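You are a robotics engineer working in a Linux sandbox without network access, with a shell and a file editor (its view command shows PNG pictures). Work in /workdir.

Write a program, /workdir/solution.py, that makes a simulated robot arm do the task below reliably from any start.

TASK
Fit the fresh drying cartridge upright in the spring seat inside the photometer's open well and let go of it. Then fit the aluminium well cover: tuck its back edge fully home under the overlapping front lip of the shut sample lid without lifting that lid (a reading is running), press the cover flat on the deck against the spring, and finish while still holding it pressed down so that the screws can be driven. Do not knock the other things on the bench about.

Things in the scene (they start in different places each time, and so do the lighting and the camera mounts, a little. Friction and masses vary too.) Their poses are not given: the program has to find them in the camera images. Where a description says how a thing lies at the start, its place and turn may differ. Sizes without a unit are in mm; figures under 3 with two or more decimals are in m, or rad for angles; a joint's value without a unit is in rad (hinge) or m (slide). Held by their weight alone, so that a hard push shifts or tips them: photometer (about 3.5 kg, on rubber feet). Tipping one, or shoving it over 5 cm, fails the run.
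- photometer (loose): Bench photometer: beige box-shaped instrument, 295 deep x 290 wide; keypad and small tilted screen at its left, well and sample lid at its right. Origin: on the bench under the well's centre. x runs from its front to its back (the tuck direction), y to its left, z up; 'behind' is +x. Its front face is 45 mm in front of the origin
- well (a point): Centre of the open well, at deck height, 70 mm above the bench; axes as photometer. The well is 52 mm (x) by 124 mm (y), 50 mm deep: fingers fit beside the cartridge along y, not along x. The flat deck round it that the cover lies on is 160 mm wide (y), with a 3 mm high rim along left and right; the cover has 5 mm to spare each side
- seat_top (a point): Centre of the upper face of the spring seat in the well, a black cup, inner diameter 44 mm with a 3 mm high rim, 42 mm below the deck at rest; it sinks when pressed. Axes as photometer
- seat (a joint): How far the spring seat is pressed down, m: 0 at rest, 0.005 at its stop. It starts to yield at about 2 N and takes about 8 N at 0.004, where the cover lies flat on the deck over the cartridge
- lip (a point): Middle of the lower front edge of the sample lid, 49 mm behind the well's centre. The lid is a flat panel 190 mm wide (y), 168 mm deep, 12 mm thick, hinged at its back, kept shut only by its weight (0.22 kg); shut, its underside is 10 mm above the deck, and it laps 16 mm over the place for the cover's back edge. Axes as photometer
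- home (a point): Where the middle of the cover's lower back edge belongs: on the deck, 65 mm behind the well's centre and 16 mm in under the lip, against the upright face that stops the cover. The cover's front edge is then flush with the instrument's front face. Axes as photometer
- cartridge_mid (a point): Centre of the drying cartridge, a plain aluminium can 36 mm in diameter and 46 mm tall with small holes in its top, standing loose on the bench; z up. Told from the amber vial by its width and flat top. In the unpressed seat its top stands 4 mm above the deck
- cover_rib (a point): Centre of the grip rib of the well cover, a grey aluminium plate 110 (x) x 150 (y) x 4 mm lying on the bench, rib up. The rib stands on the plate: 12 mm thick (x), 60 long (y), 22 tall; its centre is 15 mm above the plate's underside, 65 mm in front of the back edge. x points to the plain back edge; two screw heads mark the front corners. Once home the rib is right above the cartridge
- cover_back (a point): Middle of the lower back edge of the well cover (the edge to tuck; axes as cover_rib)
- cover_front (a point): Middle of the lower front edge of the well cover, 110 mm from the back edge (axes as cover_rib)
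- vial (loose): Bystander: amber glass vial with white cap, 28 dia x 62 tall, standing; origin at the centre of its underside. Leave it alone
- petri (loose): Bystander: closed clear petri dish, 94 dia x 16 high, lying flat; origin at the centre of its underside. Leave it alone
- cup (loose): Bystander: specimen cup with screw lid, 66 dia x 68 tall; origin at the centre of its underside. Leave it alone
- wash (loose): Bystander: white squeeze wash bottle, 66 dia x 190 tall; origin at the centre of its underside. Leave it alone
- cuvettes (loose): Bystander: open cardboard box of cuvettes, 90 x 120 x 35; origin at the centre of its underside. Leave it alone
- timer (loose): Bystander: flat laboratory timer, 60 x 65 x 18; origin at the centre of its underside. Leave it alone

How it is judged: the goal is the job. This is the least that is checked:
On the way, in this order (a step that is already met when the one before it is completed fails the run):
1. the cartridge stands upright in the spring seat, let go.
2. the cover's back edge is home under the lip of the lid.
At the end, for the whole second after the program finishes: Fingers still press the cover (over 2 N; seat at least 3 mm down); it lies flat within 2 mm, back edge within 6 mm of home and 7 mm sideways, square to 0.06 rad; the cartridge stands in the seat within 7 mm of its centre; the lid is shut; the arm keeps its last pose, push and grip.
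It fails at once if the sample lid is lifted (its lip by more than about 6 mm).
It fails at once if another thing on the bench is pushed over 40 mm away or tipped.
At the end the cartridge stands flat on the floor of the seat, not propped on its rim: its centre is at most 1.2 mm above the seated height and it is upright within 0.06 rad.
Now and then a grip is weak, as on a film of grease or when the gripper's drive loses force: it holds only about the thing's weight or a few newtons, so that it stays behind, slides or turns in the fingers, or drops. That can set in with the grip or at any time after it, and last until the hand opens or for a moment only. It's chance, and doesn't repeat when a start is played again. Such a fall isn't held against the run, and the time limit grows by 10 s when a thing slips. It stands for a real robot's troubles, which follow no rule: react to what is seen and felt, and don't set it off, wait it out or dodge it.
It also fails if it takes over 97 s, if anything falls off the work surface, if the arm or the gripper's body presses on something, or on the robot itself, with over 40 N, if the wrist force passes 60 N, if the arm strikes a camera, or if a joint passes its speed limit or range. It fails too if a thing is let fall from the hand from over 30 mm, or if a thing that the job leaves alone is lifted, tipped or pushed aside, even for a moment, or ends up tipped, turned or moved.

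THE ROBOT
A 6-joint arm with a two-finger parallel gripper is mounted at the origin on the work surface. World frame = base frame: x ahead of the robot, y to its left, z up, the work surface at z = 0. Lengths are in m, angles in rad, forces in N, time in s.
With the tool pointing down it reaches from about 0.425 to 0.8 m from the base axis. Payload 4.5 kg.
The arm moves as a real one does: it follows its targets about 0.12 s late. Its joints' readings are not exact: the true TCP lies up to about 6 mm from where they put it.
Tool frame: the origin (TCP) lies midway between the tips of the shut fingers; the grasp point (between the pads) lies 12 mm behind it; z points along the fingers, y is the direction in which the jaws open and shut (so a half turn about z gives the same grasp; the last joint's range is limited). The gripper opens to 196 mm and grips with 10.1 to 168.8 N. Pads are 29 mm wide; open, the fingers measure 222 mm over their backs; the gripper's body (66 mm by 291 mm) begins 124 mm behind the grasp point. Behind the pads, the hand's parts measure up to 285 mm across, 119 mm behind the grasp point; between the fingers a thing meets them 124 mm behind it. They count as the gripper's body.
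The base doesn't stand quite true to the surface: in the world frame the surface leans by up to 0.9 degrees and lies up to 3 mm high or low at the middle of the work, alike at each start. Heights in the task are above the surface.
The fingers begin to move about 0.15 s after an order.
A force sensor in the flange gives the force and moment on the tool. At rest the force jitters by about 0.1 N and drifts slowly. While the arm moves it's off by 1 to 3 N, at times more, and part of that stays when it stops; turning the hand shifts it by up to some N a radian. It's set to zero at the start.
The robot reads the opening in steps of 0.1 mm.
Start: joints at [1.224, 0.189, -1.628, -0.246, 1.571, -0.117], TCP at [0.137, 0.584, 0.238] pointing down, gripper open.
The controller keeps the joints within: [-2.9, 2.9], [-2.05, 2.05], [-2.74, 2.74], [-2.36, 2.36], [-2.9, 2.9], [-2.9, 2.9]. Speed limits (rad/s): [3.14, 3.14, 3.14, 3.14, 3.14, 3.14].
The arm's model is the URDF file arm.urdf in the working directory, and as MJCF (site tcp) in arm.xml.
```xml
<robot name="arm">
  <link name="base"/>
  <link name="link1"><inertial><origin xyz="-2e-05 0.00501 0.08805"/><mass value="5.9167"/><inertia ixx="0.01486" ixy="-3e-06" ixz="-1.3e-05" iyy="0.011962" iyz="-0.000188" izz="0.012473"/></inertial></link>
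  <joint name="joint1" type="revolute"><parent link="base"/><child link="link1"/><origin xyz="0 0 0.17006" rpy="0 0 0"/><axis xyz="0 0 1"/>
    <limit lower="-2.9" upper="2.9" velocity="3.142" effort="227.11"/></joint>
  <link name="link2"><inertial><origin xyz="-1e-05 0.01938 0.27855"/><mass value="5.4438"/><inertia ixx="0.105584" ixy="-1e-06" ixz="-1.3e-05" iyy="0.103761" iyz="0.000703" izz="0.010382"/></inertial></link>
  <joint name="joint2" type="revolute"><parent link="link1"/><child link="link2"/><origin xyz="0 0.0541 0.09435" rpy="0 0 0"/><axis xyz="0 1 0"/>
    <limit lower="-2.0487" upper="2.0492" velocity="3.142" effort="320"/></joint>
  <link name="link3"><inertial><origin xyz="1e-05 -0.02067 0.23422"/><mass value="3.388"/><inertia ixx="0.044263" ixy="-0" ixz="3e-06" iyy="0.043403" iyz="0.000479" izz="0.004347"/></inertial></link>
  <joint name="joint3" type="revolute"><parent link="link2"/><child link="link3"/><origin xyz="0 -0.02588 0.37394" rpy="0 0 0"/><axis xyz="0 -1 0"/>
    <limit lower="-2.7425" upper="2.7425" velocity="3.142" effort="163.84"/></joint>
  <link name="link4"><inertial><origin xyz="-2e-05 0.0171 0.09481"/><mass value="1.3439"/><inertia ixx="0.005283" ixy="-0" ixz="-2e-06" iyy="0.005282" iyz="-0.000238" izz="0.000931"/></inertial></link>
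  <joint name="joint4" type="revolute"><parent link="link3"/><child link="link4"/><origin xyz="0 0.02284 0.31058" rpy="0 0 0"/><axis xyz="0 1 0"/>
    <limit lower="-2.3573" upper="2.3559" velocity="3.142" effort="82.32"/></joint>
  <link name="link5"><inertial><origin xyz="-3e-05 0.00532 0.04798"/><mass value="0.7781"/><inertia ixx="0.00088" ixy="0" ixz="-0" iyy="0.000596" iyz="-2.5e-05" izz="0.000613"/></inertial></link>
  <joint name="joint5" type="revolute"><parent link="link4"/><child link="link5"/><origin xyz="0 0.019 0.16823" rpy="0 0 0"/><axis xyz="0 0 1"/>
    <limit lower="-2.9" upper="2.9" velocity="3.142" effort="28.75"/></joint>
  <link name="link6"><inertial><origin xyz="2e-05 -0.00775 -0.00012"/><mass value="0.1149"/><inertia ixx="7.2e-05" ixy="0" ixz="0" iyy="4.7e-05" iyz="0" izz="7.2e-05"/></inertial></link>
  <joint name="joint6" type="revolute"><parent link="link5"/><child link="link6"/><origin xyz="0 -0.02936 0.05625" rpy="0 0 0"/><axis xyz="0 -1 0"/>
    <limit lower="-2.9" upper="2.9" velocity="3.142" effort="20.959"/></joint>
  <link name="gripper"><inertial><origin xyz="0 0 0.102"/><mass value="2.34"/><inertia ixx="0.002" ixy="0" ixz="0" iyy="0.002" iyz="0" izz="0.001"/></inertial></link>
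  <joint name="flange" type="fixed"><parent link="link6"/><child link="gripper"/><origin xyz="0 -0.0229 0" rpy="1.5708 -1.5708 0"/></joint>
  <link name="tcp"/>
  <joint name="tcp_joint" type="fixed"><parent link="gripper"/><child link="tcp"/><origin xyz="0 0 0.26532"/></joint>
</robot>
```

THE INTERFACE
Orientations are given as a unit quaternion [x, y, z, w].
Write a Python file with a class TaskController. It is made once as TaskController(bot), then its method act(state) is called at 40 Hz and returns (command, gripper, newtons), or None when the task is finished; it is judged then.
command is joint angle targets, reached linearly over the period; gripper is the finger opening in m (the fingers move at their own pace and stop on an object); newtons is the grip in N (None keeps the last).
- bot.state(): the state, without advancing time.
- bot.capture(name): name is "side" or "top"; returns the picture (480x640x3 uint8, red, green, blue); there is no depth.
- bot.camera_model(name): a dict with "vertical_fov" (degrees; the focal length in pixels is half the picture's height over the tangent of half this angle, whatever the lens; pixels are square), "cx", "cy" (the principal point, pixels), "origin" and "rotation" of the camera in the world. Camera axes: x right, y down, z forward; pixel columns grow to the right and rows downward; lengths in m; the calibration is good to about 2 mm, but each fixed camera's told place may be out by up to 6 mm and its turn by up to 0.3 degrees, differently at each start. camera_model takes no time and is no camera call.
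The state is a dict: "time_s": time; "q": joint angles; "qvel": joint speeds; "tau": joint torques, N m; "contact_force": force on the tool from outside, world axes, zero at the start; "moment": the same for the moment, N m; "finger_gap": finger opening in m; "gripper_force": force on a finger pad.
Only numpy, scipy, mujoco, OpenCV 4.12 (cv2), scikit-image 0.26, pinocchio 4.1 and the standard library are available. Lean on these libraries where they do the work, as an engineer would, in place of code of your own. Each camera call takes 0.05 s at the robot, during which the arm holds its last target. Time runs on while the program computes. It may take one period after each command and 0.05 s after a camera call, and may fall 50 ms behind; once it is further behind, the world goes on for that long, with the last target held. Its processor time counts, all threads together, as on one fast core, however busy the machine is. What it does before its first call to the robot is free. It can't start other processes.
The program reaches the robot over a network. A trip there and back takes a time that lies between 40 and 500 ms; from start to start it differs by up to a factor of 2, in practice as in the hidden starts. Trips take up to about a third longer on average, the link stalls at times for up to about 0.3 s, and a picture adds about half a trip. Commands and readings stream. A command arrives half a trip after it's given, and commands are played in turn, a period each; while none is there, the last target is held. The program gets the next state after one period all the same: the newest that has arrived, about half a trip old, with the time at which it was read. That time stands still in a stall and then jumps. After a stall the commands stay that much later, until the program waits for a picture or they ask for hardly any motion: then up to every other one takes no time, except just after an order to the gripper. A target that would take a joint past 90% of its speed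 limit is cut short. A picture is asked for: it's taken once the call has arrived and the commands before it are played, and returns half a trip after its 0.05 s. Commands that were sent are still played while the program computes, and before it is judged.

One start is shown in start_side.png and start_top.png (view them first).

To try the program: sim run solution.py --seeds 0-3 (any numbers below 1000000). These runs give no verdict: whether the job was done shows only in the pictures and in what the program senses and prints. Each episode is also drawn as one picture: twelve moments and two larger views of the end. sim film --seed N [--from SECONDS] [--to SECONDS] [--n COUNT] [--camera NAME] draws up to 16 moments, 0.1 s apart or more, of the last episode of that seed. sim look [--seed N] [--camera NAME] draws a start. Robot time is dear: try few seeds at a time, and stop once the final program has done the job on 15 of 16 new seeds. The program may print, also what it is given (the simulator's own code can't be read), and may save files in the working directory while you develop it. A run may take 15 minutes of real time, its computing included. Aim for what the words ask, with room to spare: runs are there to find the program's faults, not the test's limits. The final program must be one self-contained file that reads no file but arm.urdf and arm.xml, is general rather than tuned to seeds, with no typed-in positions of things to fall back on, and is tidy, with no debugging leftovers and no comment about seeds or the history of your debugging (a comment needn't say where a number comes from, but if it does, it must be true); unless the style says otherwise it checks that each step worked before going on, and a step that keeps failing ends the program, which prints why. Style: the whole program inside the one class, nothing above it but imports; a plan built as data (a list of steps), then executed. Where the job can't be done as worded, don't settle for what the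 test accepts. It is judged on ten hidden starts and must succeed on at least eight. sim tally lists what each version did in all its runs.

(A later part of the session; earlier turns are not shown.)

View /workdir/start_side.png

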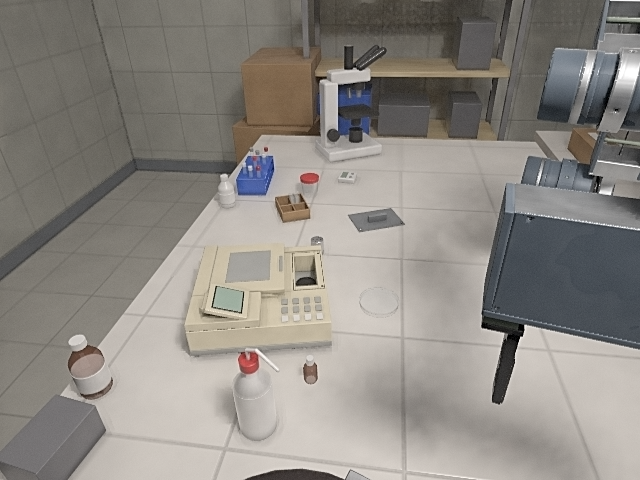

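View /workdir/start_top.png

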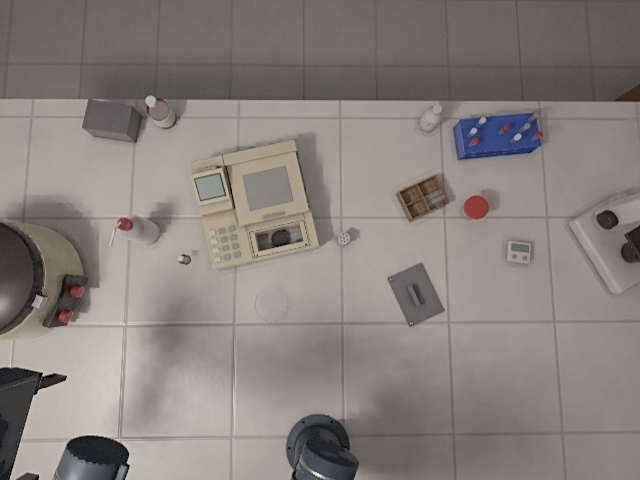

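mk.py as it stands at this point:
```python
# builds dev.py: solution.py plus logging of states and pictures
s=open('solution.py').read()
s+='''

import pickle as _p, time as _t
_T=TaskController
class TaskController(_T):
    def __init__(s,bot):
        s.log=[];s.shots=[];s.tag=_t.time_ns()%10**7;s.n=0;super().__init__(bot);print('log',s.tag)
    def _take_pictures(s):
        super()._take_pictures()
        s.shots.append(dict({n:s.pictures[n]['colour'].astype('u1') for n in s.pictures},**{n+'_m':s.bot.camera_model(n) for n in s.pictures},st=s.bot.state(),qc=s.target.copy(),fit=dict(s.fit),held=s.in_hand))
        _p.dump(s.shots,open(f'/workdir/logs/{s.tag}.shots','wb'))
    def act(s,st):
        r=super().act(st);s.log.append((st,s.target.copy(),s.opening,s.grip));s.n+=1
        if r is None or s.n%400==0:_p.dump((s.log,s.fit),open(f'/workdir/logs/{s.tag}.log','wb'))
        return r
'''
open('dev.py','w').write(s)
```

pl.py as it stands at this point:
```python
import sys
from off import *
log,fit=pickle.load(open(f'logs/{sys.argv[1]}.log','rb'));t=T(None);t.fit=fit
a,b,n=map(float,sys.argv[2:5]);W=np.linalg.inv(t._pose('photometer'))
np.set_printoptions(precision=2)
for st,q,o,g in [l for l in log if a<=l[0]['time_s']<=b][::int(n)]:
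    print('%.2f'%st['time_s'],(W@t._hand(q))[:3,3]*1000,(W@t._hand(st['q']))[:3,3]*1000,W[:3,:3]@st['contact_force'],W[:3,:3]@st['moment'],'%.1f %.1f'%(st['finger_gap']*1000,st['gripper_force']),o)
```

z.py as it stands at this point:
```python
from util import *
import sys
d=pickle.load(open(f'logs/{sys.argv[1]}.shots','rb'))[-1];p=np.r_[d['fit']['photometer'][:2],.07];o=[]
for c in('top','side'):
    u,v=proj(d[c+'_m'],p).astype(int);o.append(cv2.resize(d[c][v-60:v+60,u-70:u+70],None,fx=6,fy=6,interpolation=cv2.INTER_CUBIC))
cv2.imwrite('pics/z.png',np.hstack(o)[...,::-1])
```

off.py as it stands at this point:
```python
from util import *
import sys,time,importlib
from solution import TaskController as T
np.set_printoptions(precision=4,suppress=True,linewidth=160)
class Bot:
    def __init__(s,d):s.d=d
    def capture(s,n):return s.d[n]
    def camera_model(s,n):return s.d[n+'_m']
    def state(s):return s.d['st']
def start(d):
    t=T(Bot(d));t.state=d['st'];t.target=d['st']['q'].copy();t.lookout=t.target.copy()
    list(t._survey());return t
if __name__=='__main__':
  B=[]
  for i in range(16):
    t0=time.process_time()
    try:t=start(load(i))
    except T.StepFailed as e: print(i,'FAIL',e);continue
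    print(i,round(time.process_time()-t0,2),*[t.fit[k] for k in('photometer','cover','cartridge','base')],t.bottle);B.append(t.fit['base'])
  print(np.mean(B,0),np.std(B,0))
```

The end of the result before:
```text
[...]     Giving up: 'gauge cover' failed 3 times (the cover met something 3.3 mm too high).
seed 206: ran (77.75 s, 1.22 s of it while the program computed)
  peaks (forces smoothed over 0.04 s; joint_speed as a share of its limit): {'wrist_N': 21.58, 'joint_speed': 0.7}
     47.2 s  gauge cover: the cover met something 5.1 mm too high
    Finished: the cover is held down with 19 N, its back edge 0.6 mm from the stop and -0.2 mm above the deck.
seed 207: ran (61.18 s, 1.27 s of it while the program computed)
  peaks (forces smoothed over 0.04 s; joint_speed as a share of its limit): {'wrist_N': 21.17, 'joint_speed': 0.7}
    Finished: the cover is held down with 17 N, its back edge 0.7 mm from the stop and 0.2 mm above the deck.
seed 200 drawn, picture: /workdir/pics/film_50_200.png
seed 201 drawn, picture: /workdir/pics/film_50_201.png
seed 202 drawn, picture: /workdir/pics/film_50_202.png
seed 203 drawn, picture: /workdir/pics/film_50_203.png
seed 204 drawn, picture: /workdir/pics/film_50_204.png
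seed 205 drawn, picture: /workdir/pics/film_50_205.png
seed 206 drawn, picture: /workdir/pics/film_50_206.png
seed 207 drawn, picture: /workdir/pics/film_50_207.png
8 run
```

```bash
cd /workdir; cat >> mk.py <<'E'
s=open('dev.py').read()+'''    def _spring_top(s,push):
        r=super()._spring_top(push);print('   spring top',round(r*1000,2),'push',round(push,2),s.state['moment'].round(2));return r
    def _close_on(s,w):
        print('   closing at',(s._hand()[:3,3]*1000).round(2));yield from super()._close_on(w)
    def _sight(s,*a,**k):
        r=super()._sight(*a,**k);print('   sight',a[:2],r and len(r['points']));return r
'''
open('dev.py','w').write(s)
E
python mk.py; sim run dev.py --seeds 205 | grep -v ': done'
```

View /workdir/pics/film_50_205.png

```text
seed 205: ran (76.61 s, 1.23 s of it while the program computed)
  peaks (forces smoothed over 0.04 s; joint_speed as a share of its limit): {'wrist_N': 22.78, 'joint_speed': 0.7}
  printed:
    log 9050807
       sight ('top', 'photometer') 260
       sight ('side', 'photometer') 224
       sight ('top', 'cover') 178
       sight ('side', 'cover') 121
       sight ('top', 'cover') 179
       sight ('side', 'cover') 122
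       sight ('top', 'hand') 47
       sight ('side', 'hand') 61
       sight ('top', 'hand') 49
       sight ('side', 'hand') 81
       closing at [565.34 355.83  47.86]
       spring top 50.28 push 7.47 [-0.13  0.43  0.04]
       sight ('top', 'hand') 48
       sight ('side', 'hand') 52
       closing at [ 541.81 -209.84    3.65]
       spring top 80.51 push 5.58 [-0.06  0.15 -0.01]
     47.6 s  gauge cover: the cover met something 2.5 mm too high
       spring top 76.42 push 4.78 [-0.1   0.18 -0.  ]
       closing at [610.25 139.03  74.17]
       spring top 77.51 push 5.67 [0.05 0.19 0.01]
    Finished: the cover is held down with 18 N, its back edge 0.7 mm from the stop and -0.0 mm above the deck.
seed 205 drawn, picture: /workdir/pics/film_51_205.png
1 run
```

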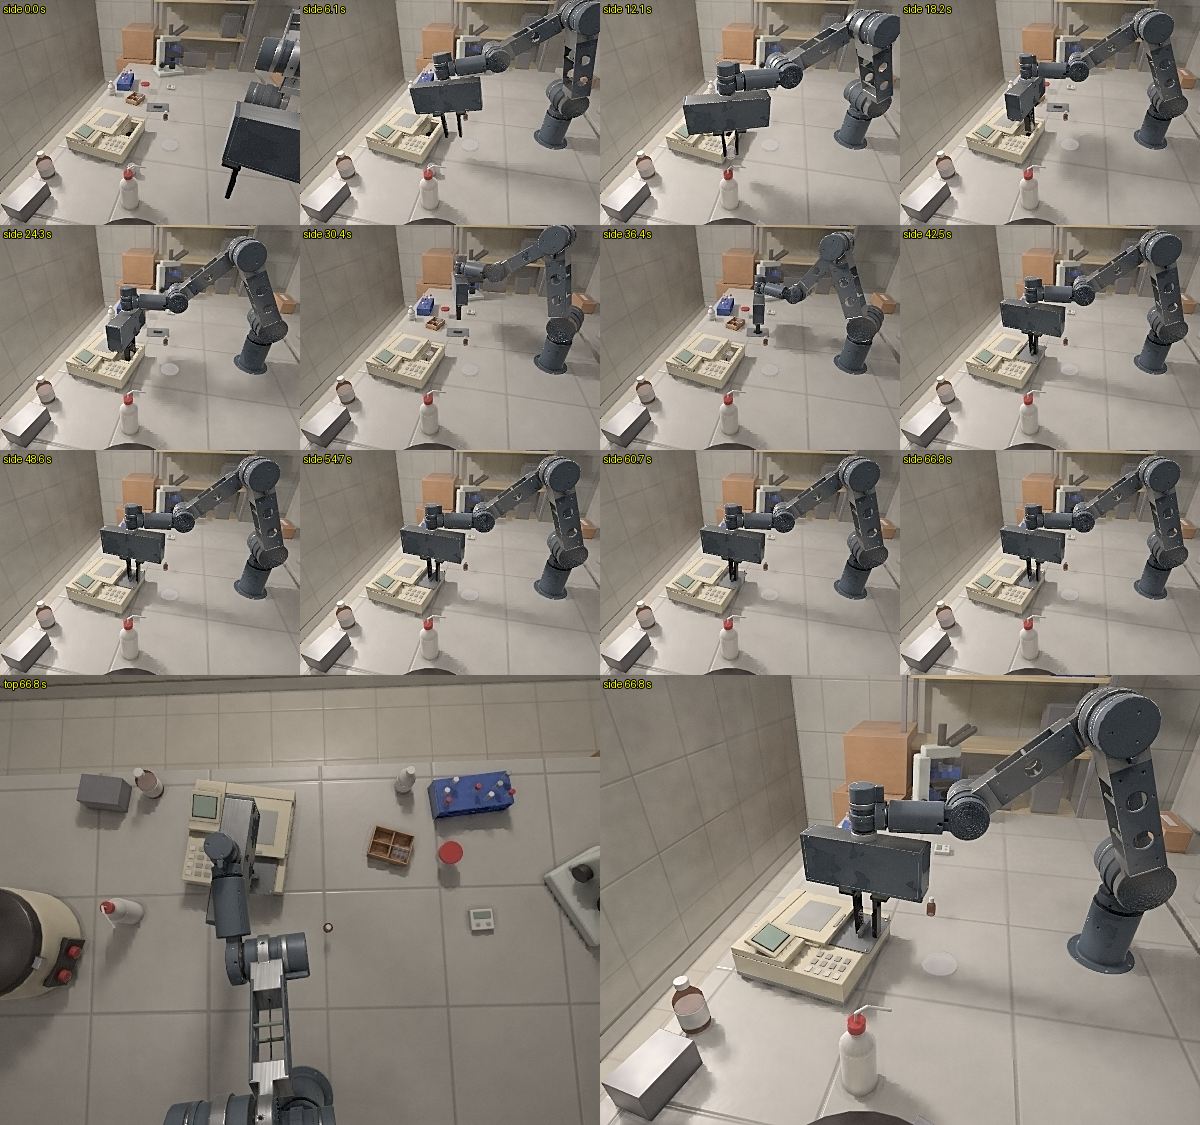

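```bash
cd /workdir; python pl.py 9050807 9.5 12.5 6 | cut -c1-125;  python pl.py 9050807 21 26 5 | cut -c1-125; python pl.py 9050807 45 54 8 | cut -c1-125; python z.py 9050807; cat > ins.py <<'E'
from off import *
import glob,os
for f in sorted(glob.glob('logs/*.shots'),key=os.path.getmtime)[1:]:
    S=pickle.load(open(f,'rb'))
    if len(S)!=4:continue
    t=start(S[0]);t.fit=pickle.load(open(f[:-5]+'log','rb'))[1];t.bot.d=S[-1];t._take_pictures();w=t._pose('photometer');W=np.linalg.inv(w)
    o=[]
    for c in('top','side'):
        s,p=t._match_holes(w[:2,3],(.02,.02),.074,.0004,c);o+=[round(float(s),2),(t._apply(W,np.r_[p,0])[:2]*1000).round(1)]
    print(f,*o,t.fit['cartridge'][:2])
E
python ins.py
```

View /workdir/pics/z.png

```text
9.50 [-101.52  207.53   20.89] [-101.16  206.75   38.99] [ 1.06  1.28 -0.86] [-0.01 -0.03 -0.  ] 54.0 0.0 0.0
9.68 [-101.52  207.53   20.89] [-101.36  207.01   25.05] [ 0.08  1.03 -0.46] [-0.02 -0.01  0.  ] 54.0 0.0 0.0
9.82 [-101.52  207.53   20.89] [-101.41  207.37   21.53] [0.28 0.59 0.15] [-0.02 -0.02 -0.  ] 54.0 0.0 0.0
9.98 [-101.52  207.53   20.89] [-101.33  207.61   21.2 ] [0.33 0.76 0.12] [-0.03 -0.02  0.01] 54.0 0.0 0.0
10.12 [-101.52  207.53   20.89] [-101.4   207.63   21.12] [0.77 1.26 0.31] [ 0.06 -0.06  0.01] 35.4 15.0 0.0
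10.28 [-101.52  207.53   20.89] [-101.4   207.63   21.12] [0.07 0.81 0.75] [-0.04 -0.01 -0.  ] 35.4 15.0 0.0
10.43 [-101.52  207.53   21.75] [-101.39  207.63   21.1 ] [0.07 0.77 2.39] [-0.08  0.04 -0.01] 35.4 15.0 0.0
10.52 [-101.52  207.53   26.71] [-101.39  207.63   21.1 ] [-0.27  0.25  2.66] [-0.09  0.09  0.01] 35.4 15.0 0.0
10.72 [-101.52  207.53   37.34] [-101.39  207.63   21.1 ] [-0.19  0.31  3.06] [-0.16  0.17  0.01] 35.4 15.0 0.0
10.85 [-101.52  207.53   53.04] [-101.46  207.58   21.1 ] [1.02 1.5  3.43] [ 0.11 -0.23 -0.02] 35.4 15.0 0.0
11.01 [-101.52  207.53   71.79] [-102.82  206.7    23.87] [-0.07  0.42 -1.89] [ 0.01 -0.02  0.  ] 35.4 15.0 0.0
11.18 [-101.52  207.53   90.77] [-102.11  207.43   37.24] [-0.11  0.04 -1.34] [ 0.01 -0.02 -0.  ] 35.4 15.0 0.0
11.32 [-101.52  207.53  107.15] [-101.92  207.83   52.53] [ 1.34  0.21 -1.37] [-0.   -0.03 -0.01] 35.4 15.0 0.0
11.46 [-101.52  207.53  118.71] [-101.92  208.08   69.05] [ 0.72  0.6  -1.08] [ 0.   -0.02  0.01] 35.4 15.0 0.0
11.63 [-101.52  207.53  124.58] [-101.85  208.01   87.3 ] [ 0.69  1.2  -3.01] [ 0.01 -0.03  0.01] 35.4 15.0 0.0
11.78 [-101.52  207.53  125.9 ] [-101.67  207.83  102.72] [-0.43  1.17 -1.29] [ 0.01 -0.04 -0.01] 35.4 15.0 0.0
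11.88 [-101.52  207.53  125.91] [-101.55  207.76  111.65] [ 0.45  1.31 -1.04] [-0.02 -0.03  0.  ] 35.4 15.0 0.0
12.08 [-101.44  207.43  125.9 ] [-101.48  207.64  122.96] [ 0.09  0.32 -0.75] [ 0.   -0.02 -0.01] 35.4 15.0 0.0
12.22 [-99.74 205.09 125.85] [-101.56  207.54  125.4 ] [-0.05  0.47 -0.68] [ 0.01 -0.03 -0.02] 35.4 15.0 0.0
12.38 [-94.35 197.55 125.66] [-101.64  207.46  125.64] [ 0.05  0.58 -1.68] [ 0.01 -0.03  0.01] 35.4 15.0 0.0
21.15 [-0.19  0.05 54.89] [-0.18  0.02 58.43] [-1.13 -0.68 -0.23] [-0.02  0.01  0.05] 35.4 15.0 0.0
21.27 [-0.19  0.05 54.01] [-0.2   0.   57.59] [-1.47 -0.82 -0.61] [-0.02 -0.    0.06] 35.4 15.0 0.0
21.39 [-0.19  0.05 53.13] [-0.17  0.01 57.24] [-1.64 -1.21 -0.37] [-0.03  0.02  0.06] 35.4 15.0 0.0
21.49 [-0.19  0.05 52.26] [-0.15  0.03 56.69] [-1.85 -0.92 -0.4 ] [-0.02  0.01  0.05] 35.4 15.0 0.0
21.63 [-0.19  0.05 51.38] [-0.21  0.06 55.67] [-1.65 -0.76 -0.47] [-0.03  0.01  0.07] 35.4 15.0 0.0
21.78 [-0.19  0.05 50.5 ] [-0.2   0.06 54.62] [-1.72 -1.15 -0.45] [-0.03  0.01  0.06] 35.4 15.0 0.0
21.90 [-0.19  0.05 49.63] [-0.2   0.05 53.81] [-1.49 -1.03 -0.72] [-0.03  0.01  0.07] 35.4 15.0 0.0
21.98 [-0.19  0.05 48.75] [-0.19  0.04 53.22] [-1.39 -1.02 -0.27] [-0.02  0.01  0.06] 35.4 15.0 0.0
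22.16 [-0.19  0.05 47.87] [-0.19  0.03 52.  ] [-0.63 -1.26 -0.3 ] [-0.03 -0.01  0.05] 35.4 15.0 0.0
22.28 [-0.19  0.05 47.  ] [-0.18  0.02 51.12] [-1.1  -0.89 -0.45] [-0.02  0.    0.05] 35.4 15.0 0.0
22.41 [-0.19  0.05 46.12] [-0.18  0.01 50.25] [-1.44 -0.88 -0.45] [-0.02  0.    0.05] 35.4 15.0 0.0
22.52 [-0.19  0.05 45.42] [ 0.03  0.09 49.68] [-1.77 -1.28  2.44] [-0.11  0.14  0.05] 35.4 15.0 0.0
22.61 [-0.19  0.05 45.42] [ 0.14  0.13 49.25] [-1.59 -1.11  2.53] [-0.14  0.16  0.04] 35.4 15.0 0.0
22.73 [-0.19  0.05 45.42] [ 0.15  0.14 48.46] [-1.92 -1.44  4.03] [-0.14  0.21  0.07] 35.4 15.0 0.0
22.90 [-0.19  0.05 45.42] [ 0.17  0.14 47.26] [-2.2  -1.08  5.35] [-0.18  0.31  0.06] 35.4 15.0 0.0
23.03 [-0.19  0.05 45.42] [ 0.24  0.16 46.42] [-2.04 -1.25  6.74] [-0.19  0.37  0.04] 35.4 15.0 0.0
23.12 [-0.19  0.05 45.42] [ 0.31  0.18 46.16] [-2.58 -0.93  7.45] [-0.19  0.4   0.04] 35.4 15.0 0.0
23.22 [-0.19  0.05 46.72] [ 0.36  0.2  46.13] [-2.31 -0.9   7.42] [-0.21  0.39  0.04] 35.4 15.0 0.0
23.22 [-0.2   0.05 49.04] [ 0.36  0.2  46.13] [-2.31 -0.9   7.42] [-0.21  0.39  0.04] 35.4 15.0 0.0
23.50 [-0.2   0.05 49.18] [ 0.38  0.2  46.13] [-2.69 -1.14  7.15] [-0.2   0.42  0.05] 35.4 15.0 0.054
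23.66 [-0.2   0.05 49.18] [ 0.38  0.2  46.13] [-2.59 -1.21  7.26] [-0.22  0.41  0.03] 35.4 15.0 0.054
23.76 [-0.2   0.05 49.18] [ 0.38  0.2  46.13] [-2.8  -1.6   7.33] [-0.2   0.4   0.04] 35.4 15.0 0.054
23.91 [-0.2   0.05 49.18] [-0.01  0.11 47.25] [-0.3  -0.43  5.34] [ 0.02 -0.31  0.04] 35.4 15.0 0.054
24.00 [-0.2   0.05 49.18] [-0.25  0.06 47.84] [-0.82 -0.38  4.3 ] [ 0.02 -0.28  0.05] 35.4 15.0 0.054
24.13 [-0.2   0.05 49.21] [-1.03 -0.14 47.51] [-0.98 -0.64 -0.34] [-0.02  0.01  0.03] 48.4 0.0 0.054
24.26 [-0.2   0.05 54.35] [-0.91 -0.1  47.98] [-1.29 -0.89  0.24] [-0.01 -0.01  0.04] 53.6 0.0 0.054
24.40 [-0.2   0.05 68.63] [-0.65 -0.03 48.53] [-1.15 -0.79 -0.23] [-0.02 -0.01  0.05] 54.0 0.0 0.054
24.52 [-0.2   0.05 81.64] [-0.43  0.03 48.86] [-1.3  -0.79 -0.32] [-0.03 -0.    0.04] 54.0 0.0 0.054
24.66 [-0.2   0.05 84.9 ] [-0.48  0.03 49.53] [-1.49 -0.84 -1.01] [-0.03  0.    0.05] 54.0 0.0 0.054
24.78 [-0.2   0.05 91.12] [-0.74  0.04 56.02] [-1.82 -1.29 -1.84] [-0.05  0.    0.04] 54.0 0.0 0.054
24.91 [ -0.2    0.05 111.39] [-0.18  0.37 70.19] [-1.08 -1.18  0.14] [-0.03 -0.02  0.05] 54.0 0.0 0.054
25.02 [ -0.2    0.05 124.36] [ 0.27  0.62 80.88] [-1.4  -0.25  0.16] [-0.03 -0.02  0.05] 54.0 0.0 0.054
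25.21 [ -0.14  -0.13 124.93] [-0.9   0.19 88.37] [-2.34 -1.09 -2.91] [-0.06  0.    0.06] 54.0 0.0 0.054
25.34 [  0.88  -3.01 125.35] [ -0.46   0.19 105.3 ] [-1.84 -2.04 -0.04] [-0.02 -0.04  0.05] 54.0 0.0 0.054
25.47 [  3.91 -11.92 126.59] [  0.18   0.36 120.37] [-1.84 -1.07  1.5 ] [-0.03 -0.03  0.05] 54.0 0.0 0.054
25.57 [  9.21 -28.84 128.83] [  0.12   0.29 124.4 ] [-1.99 -0.72  0.4 ] [-0.01 -0.02  0.04] 54.0 0.0 0.054
25.69 [ 16.2  -54.58 131.88] [ -0.33  -0.38 124.46] [-1.79 -0.55 -0.56] [0.02 0.01 0.04] 54.0 0.0 0.054
25.83 [ 23.6  -88.88 135.32] [  1.15  -4.59 125.13] [-1.66 -0.25 -0.61] [0.08 0.04 0.04] 54.0 0.0 0.054
25.97 [  29.81 -130.5   138.52] [  4.93 -15.75 126.75] [-1.27  2.31 -0.32] [0.12 0.01 0.03] 54.0 0.0 0.054
45.01 [-23.  -0.  81.] [-23.    -0.    84.36] [ 0.35 -0.15 -1.1 ] [-0.03  0.01 -0.  ] 11.8 40.0 0.0
45.21 [-23.  -0.  81.] [-22.99  -0.01  82.96] [-0.14 -0.03 -0.97] [-0.02  0.01  0.02] 11.8 40.0 0.0
45.40 [-23.  -0.  81.] [-22.98  -0.03  81.62] [ 0.27 -0.08 -1.41] [-0.02 -0.    0.01] 11.8 40.0 0.0
45.60 [-23.   -0.   80.2] [-22.99  -0.04  81.01] [ 0.28 -0.08 -0.95] [-0.02  0.01  0.01] 11.8 40.0 0.0
45.82 [-23.   -0.   79.4] [-22.98   0.04  81.03] [ 0.15 -0.14 -1.08] [-0.03  0.02  0.01] 11.8 40.0 0.0
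46.02 [-23.   -0.   78.6] [-22.82   0.08  80.65] [-0.01 -0.22  0.26] [-0.07  0.06  0.01] 11.8 40.0 0.0
46.17 [-23.   -0.   77.8] [-22.82   0.07  80.06] [-0.11 -0.51  0.88] [-0.08  0.1  -0.01] 11.8 40.0 0.0
46.42 [-23.   -0.   77.5] [-22.8    0.06  79.11] [-0.22 -0.45  2.67] [-0.1   0.17 -0.  ] 11.8 40.0 0.0
46.60 [-23.   -0.   77.5] [-22.77   0.06  78.4 ] [-0.43  0.17  3.59] [-0.09  0.21 -0.  ] 11.8 40.0 0.0
46.81 [-23.   -0.   77.5] [-22.79   0.05  77.8 ] [-0.86 -0.35  4.56] [-0.08  0.22 -0.  ] 11.8 40.0 0.0
46.98 [-23.   -0.   77.5] [-22.82   0.04  77.71] [-0.89 -0.16  4.42] [-0.06  0.12 -0.  ] 11.8 40.0 0.034
47.22 [-23.   -0.   77.5] [-22.85   0.03  77.65] [ 0.27 -0.17  4.7 ] [-0.04  0.    0.01] 11.8 40.0 0.034
47.35 [-23.   -0.   77.5] [-22.87   0.03  77.62] [-0.   -0.31  4.72] [-0.03 -0.03 -0.01] 11.8 40.0 0.034
47.61 [-23.01  -0.    77.62] [-23.43  -0.13  76.86] [0.04 0.15 0.47] [-0.04 -0.02 -0.  ] 31.5 0.0 0.034
47.81 [-23.4   -0.    80.71] [-23.43  -0.13  76.84] [-0.21  0.21  1.03] [-0.02  0.03  0.  ] 33.9 0.2 0.034
47.99 [-23.41   0.    80.83] [-23.44  -0.13  76.84] [0.13 0.14 0.6 ] [-0.04  0.03  0.01] 34.0 0.1 0.034
48.19 [-23.41   0.    80.83] [-24.47  -0.4   77.58] [-0.22 -0.38 -0.05] [-0.03 -0.02  0.03] 34.0 0.0 0.034
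48.42 [-23.41   0.    80.83] [-23.77  -0.18  80.09] [ 0.65 -0.03 -0.28] [-0.03 -0.05 -0.01] 34.0 0.0 0.034
48.59 [-23.41   0.    80.83] [-23.58  -0.04  80.54] [ 0.2  -0.13  0.11] [-0.01 -0.03  0.  ] 34.0 0.0 0.034
48.74 [-23.41  -0.    80.53] [-23.49  -0.01  80.71] [ 0.45 -0.19  0.01] [-0.01 -0.02  0.  ] 34.0 0.0 0.034
49.02 [-23.41  -0.    79.72] [-23.43   0.01  80.81] [ 0.17 -0.13 -0.12] [-0.01 -0.03  0.  ] 34.0 0.0 0.034
49.22 [-23.41  -0.    78.92] [-23.43   0.01  80.81] [0.41 0.27 0.01] [-0.02 -0.02  0.  ] 34.0 0.0 0.034
49.41 [-23.41  -0.    78.12] [-22.96   0.14  81.16] [ 0.1  -0.13 -0.06] [-0.01 -0.02  0.  ] 34.0 0.0 0.034
49.58 [-23.41  -0.    77.31] [-23.01   0.11  80.22] [0.5  0.05 0.11] [-0.03 -0.    0.01] 34.0 0.0 0.034
49.82 [-23.41  -0.    76.51] [-23.31   0.01  78.59] [0.02 0.18 0.15] [-0.02 -0.02  0.01] 34.0 0.0 0.034
50.00 [-23.41  -0.    75.71] [-23.37  -0.02  77.7 ] [ 0.29 -0.42  0.88] [-0.03 -0.02  0.01] 34.0 0.0 0.034
50.16 [-23.41  -0.    74.9 ] [-23.39  -0.03  77.04] [ 0.26 -0.12  0.25] [-0.02 -0.   -0.  ] 34.0 0.0 0.034
50.17 [-23.41  -0.    74.1 ] [-23.39  -0.03  76.97] [ 0.45 -0.04  0.66] [-0.02 -0.01  0.  ] 34.0 0.0 0.034
50.61 [-23.41  -0.    74.  ] [-23.3    0.01  75.86] [-0.3  -0.32  2.37] [-0.15  0.13  0.  ] 34.0 0.9 0.034
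50.80 [-23.41  -0.    74.  ] [-23.29   0.02  75.39] [-0.41 -0.36  2.83] [-0.17  0.17  0.01] 34.0 1.2 0.034
51.02 [-23.41  -0.    74.  ] [-23.25   0.04  74.59] [-0.76 -0.44  4.15] [-0.16  0.21  0.01] 34.0 1.8 0.034
51.21 [-23.41  -0.    74.  ] [-23.25   0.04  74.22] [-0.75 -0.56  4.7 ] [-0.17  0.24 -0.01] 34.0 2.1 0.034
51.42 [-23.41  -0.    74.  ] [-23.27   0.03  74.15] [-0.2  -0.31  5.2 ] [-0.13  0.13  0.  ] 34.0 2.1 0.034
51.62 [-23.41  -0.    74.  ] [-23.29   0.03  74.12] [ 0.27 -0.13  4.83] [-0.11  0.04 -0.  ] 34.0 2.1 0.0
51.77 [-23.41  -0.    74.  ] [-23.3    0.02  74.1 ] [-0.04 -0.03  4.75] [-0.08 -0.02 -0.01] 34.0 2.1 0.0
52.00 [-23.41  -0.    74.  ] [-23.23   0.04  74.15] [ 1.39 -0.23  5.06] [-0.08 -0.2   0.01] 20.4 2.9 0.0
52.15 [-23.41  -0.    74.  ] [-23.37   0.05  74.02] [ 0.14 -0.28  4.65] [-0.03 -0.01  0.01] 11.8 41.2 0.0
52.40 [-23.41  -0.    74.  ] [-23.37   0.05  74.01] [-0.43 -0.2   5.33] [-0.04  0.    0.01] 11.8 41.2 0.0
52.61 [-23.41  -0.    74.  ] [-23.37   0.05  74.01] [-0.21 -0.21  4.9 ] [-0.04  0.01 -0.  ] 11.8 41.2 0.0
52.79 [-23.41  -0.    74.  ] [-23.37   0.05  74.02] [ 0.17 -0.22  4.92] [-0.03 -0.    0.01] 11.8 41.2 0.0
52.92 [-23.41  -0.    74.  ] [-23.37   0.05  74.02] [-0.04 -0.09  5.17] [-0.05  0.01 -0.  ] 11.8 41.2 0.0
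53.21 [-23.41  -0.    74.  ] [-23.37   0.05  74.01] [-0.15 -0.18  5.11] [-0.04  0.01 -0.  ] 11.8 41.2 0.0
53.40 [-23.41  -0.    74.  ] [-23.37   0.05  74.02] [-0.05 -0.55  5.01] [-0.04  0.01 -0.  ] 11.8 41.2 0.0
53.60 [-23.41  -0.    74.  ] [-23.37   0.05  74.01] [-0.28 -0.35  4.58] [-0.03  0.01  0.01] 11.8 41.2 0.0
53.81 [-23.37  -0.    74.71] [-23.37   0.05  74.02] [-0.1  -0.19  5.27] [-0.05  0.01 -0.  ] 11.8 41.2 0.0
logs/2177655.shots 0.76 [ 0.7 -0.5] 0.65 [ 0.3 -0.5] [ 0.5636 -0.1814]
logs/2609032.shots 0.75 [ 0.  -0.4] 0.55 [-0.4 -0.4] [ 0.3765 -0.2274]
logs/1121512.shots 0.79 [ 1.2 -0.5] 0.7 [ 0.8 -0. ] [ 0.502 -0.201]
logs/7034301.shots 0.77 [ 0.1 -0.4] 0.56 [-0.3 -0.5] [0.4772 0.4752]
logs/4805197.shots 0.66 [-0.1  0.8] 0.65 [0.2 1.3] [ 0.4219 -0.1226]
logs/6914195.shots 0.73 [-0.4  0.8] 0.67 [-0.8  0.8] [0.4854 0.4622]
logs/2665825.shots 0.68 [ 0.  -0.4] 0.51 [-0.4 -0. ] [ 0.4645 -0.1821]
logs/4589905.shots 0.77 [0.4 0. ] 0.62 [0.8 0.1] [0.4067 0.3987]
logs/4056090.shots 0.72 [1.6 0. ] 0.51 [0.8 0.8] [ 0.5286 -0.231 ]
logs/5750972.shots 0.74 [-1.2  0.8] 0.47 [-1.2  1.2] [ 0.544  -0.0055]
logs/3587619.shots 0.74 [ 0.4 -0.4] 0.62 [ 0.4 -0.4] [ 0.5089 -0.158 ]
logs/2553423.shots 0.7 [ 1.1 -1. ] 0.72 [ 1.1 -1. ] [ 0.451  -0.1969]
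logs/8912275.shots 0.71 [-0.4  0.1] 0.61 [-0.7  0.6] [0.5899 0.3801]
logs/9062993.shots 0.68 [-0.7  0.9] 0.54 [-0.8  0.1] [ 0.4243 -0.082 ]
logs/7557697.shots 0.68 [-2.8  0.6] 0.31 [18.6 21.3] [0.5297 0.4728]
logs/3436558.shots 0.74 [ 0.5 -0.7] 0.51 [ 0.5 -0.7] [0.4475 0.2633]
logs/8129694.shots 0.76 [-0.  0.] 0.46 [20.  2.] [0.3893 0.342 ]
logs/4192418.shots 0.74 [ 1.2 -0. ] 0.63 [0.8 0.4] [ 0.5555 -0.0796]
logs/5910355.shots 0.66 [-0.8 -0.3] 0.47 [-1.6  0.1] [0.5055 0.3909]
logs/9050807.shots 0.76 [-0.4 -0.1] 0.68 [-1.2 -0.2] [0.5651 0.356 ]
```

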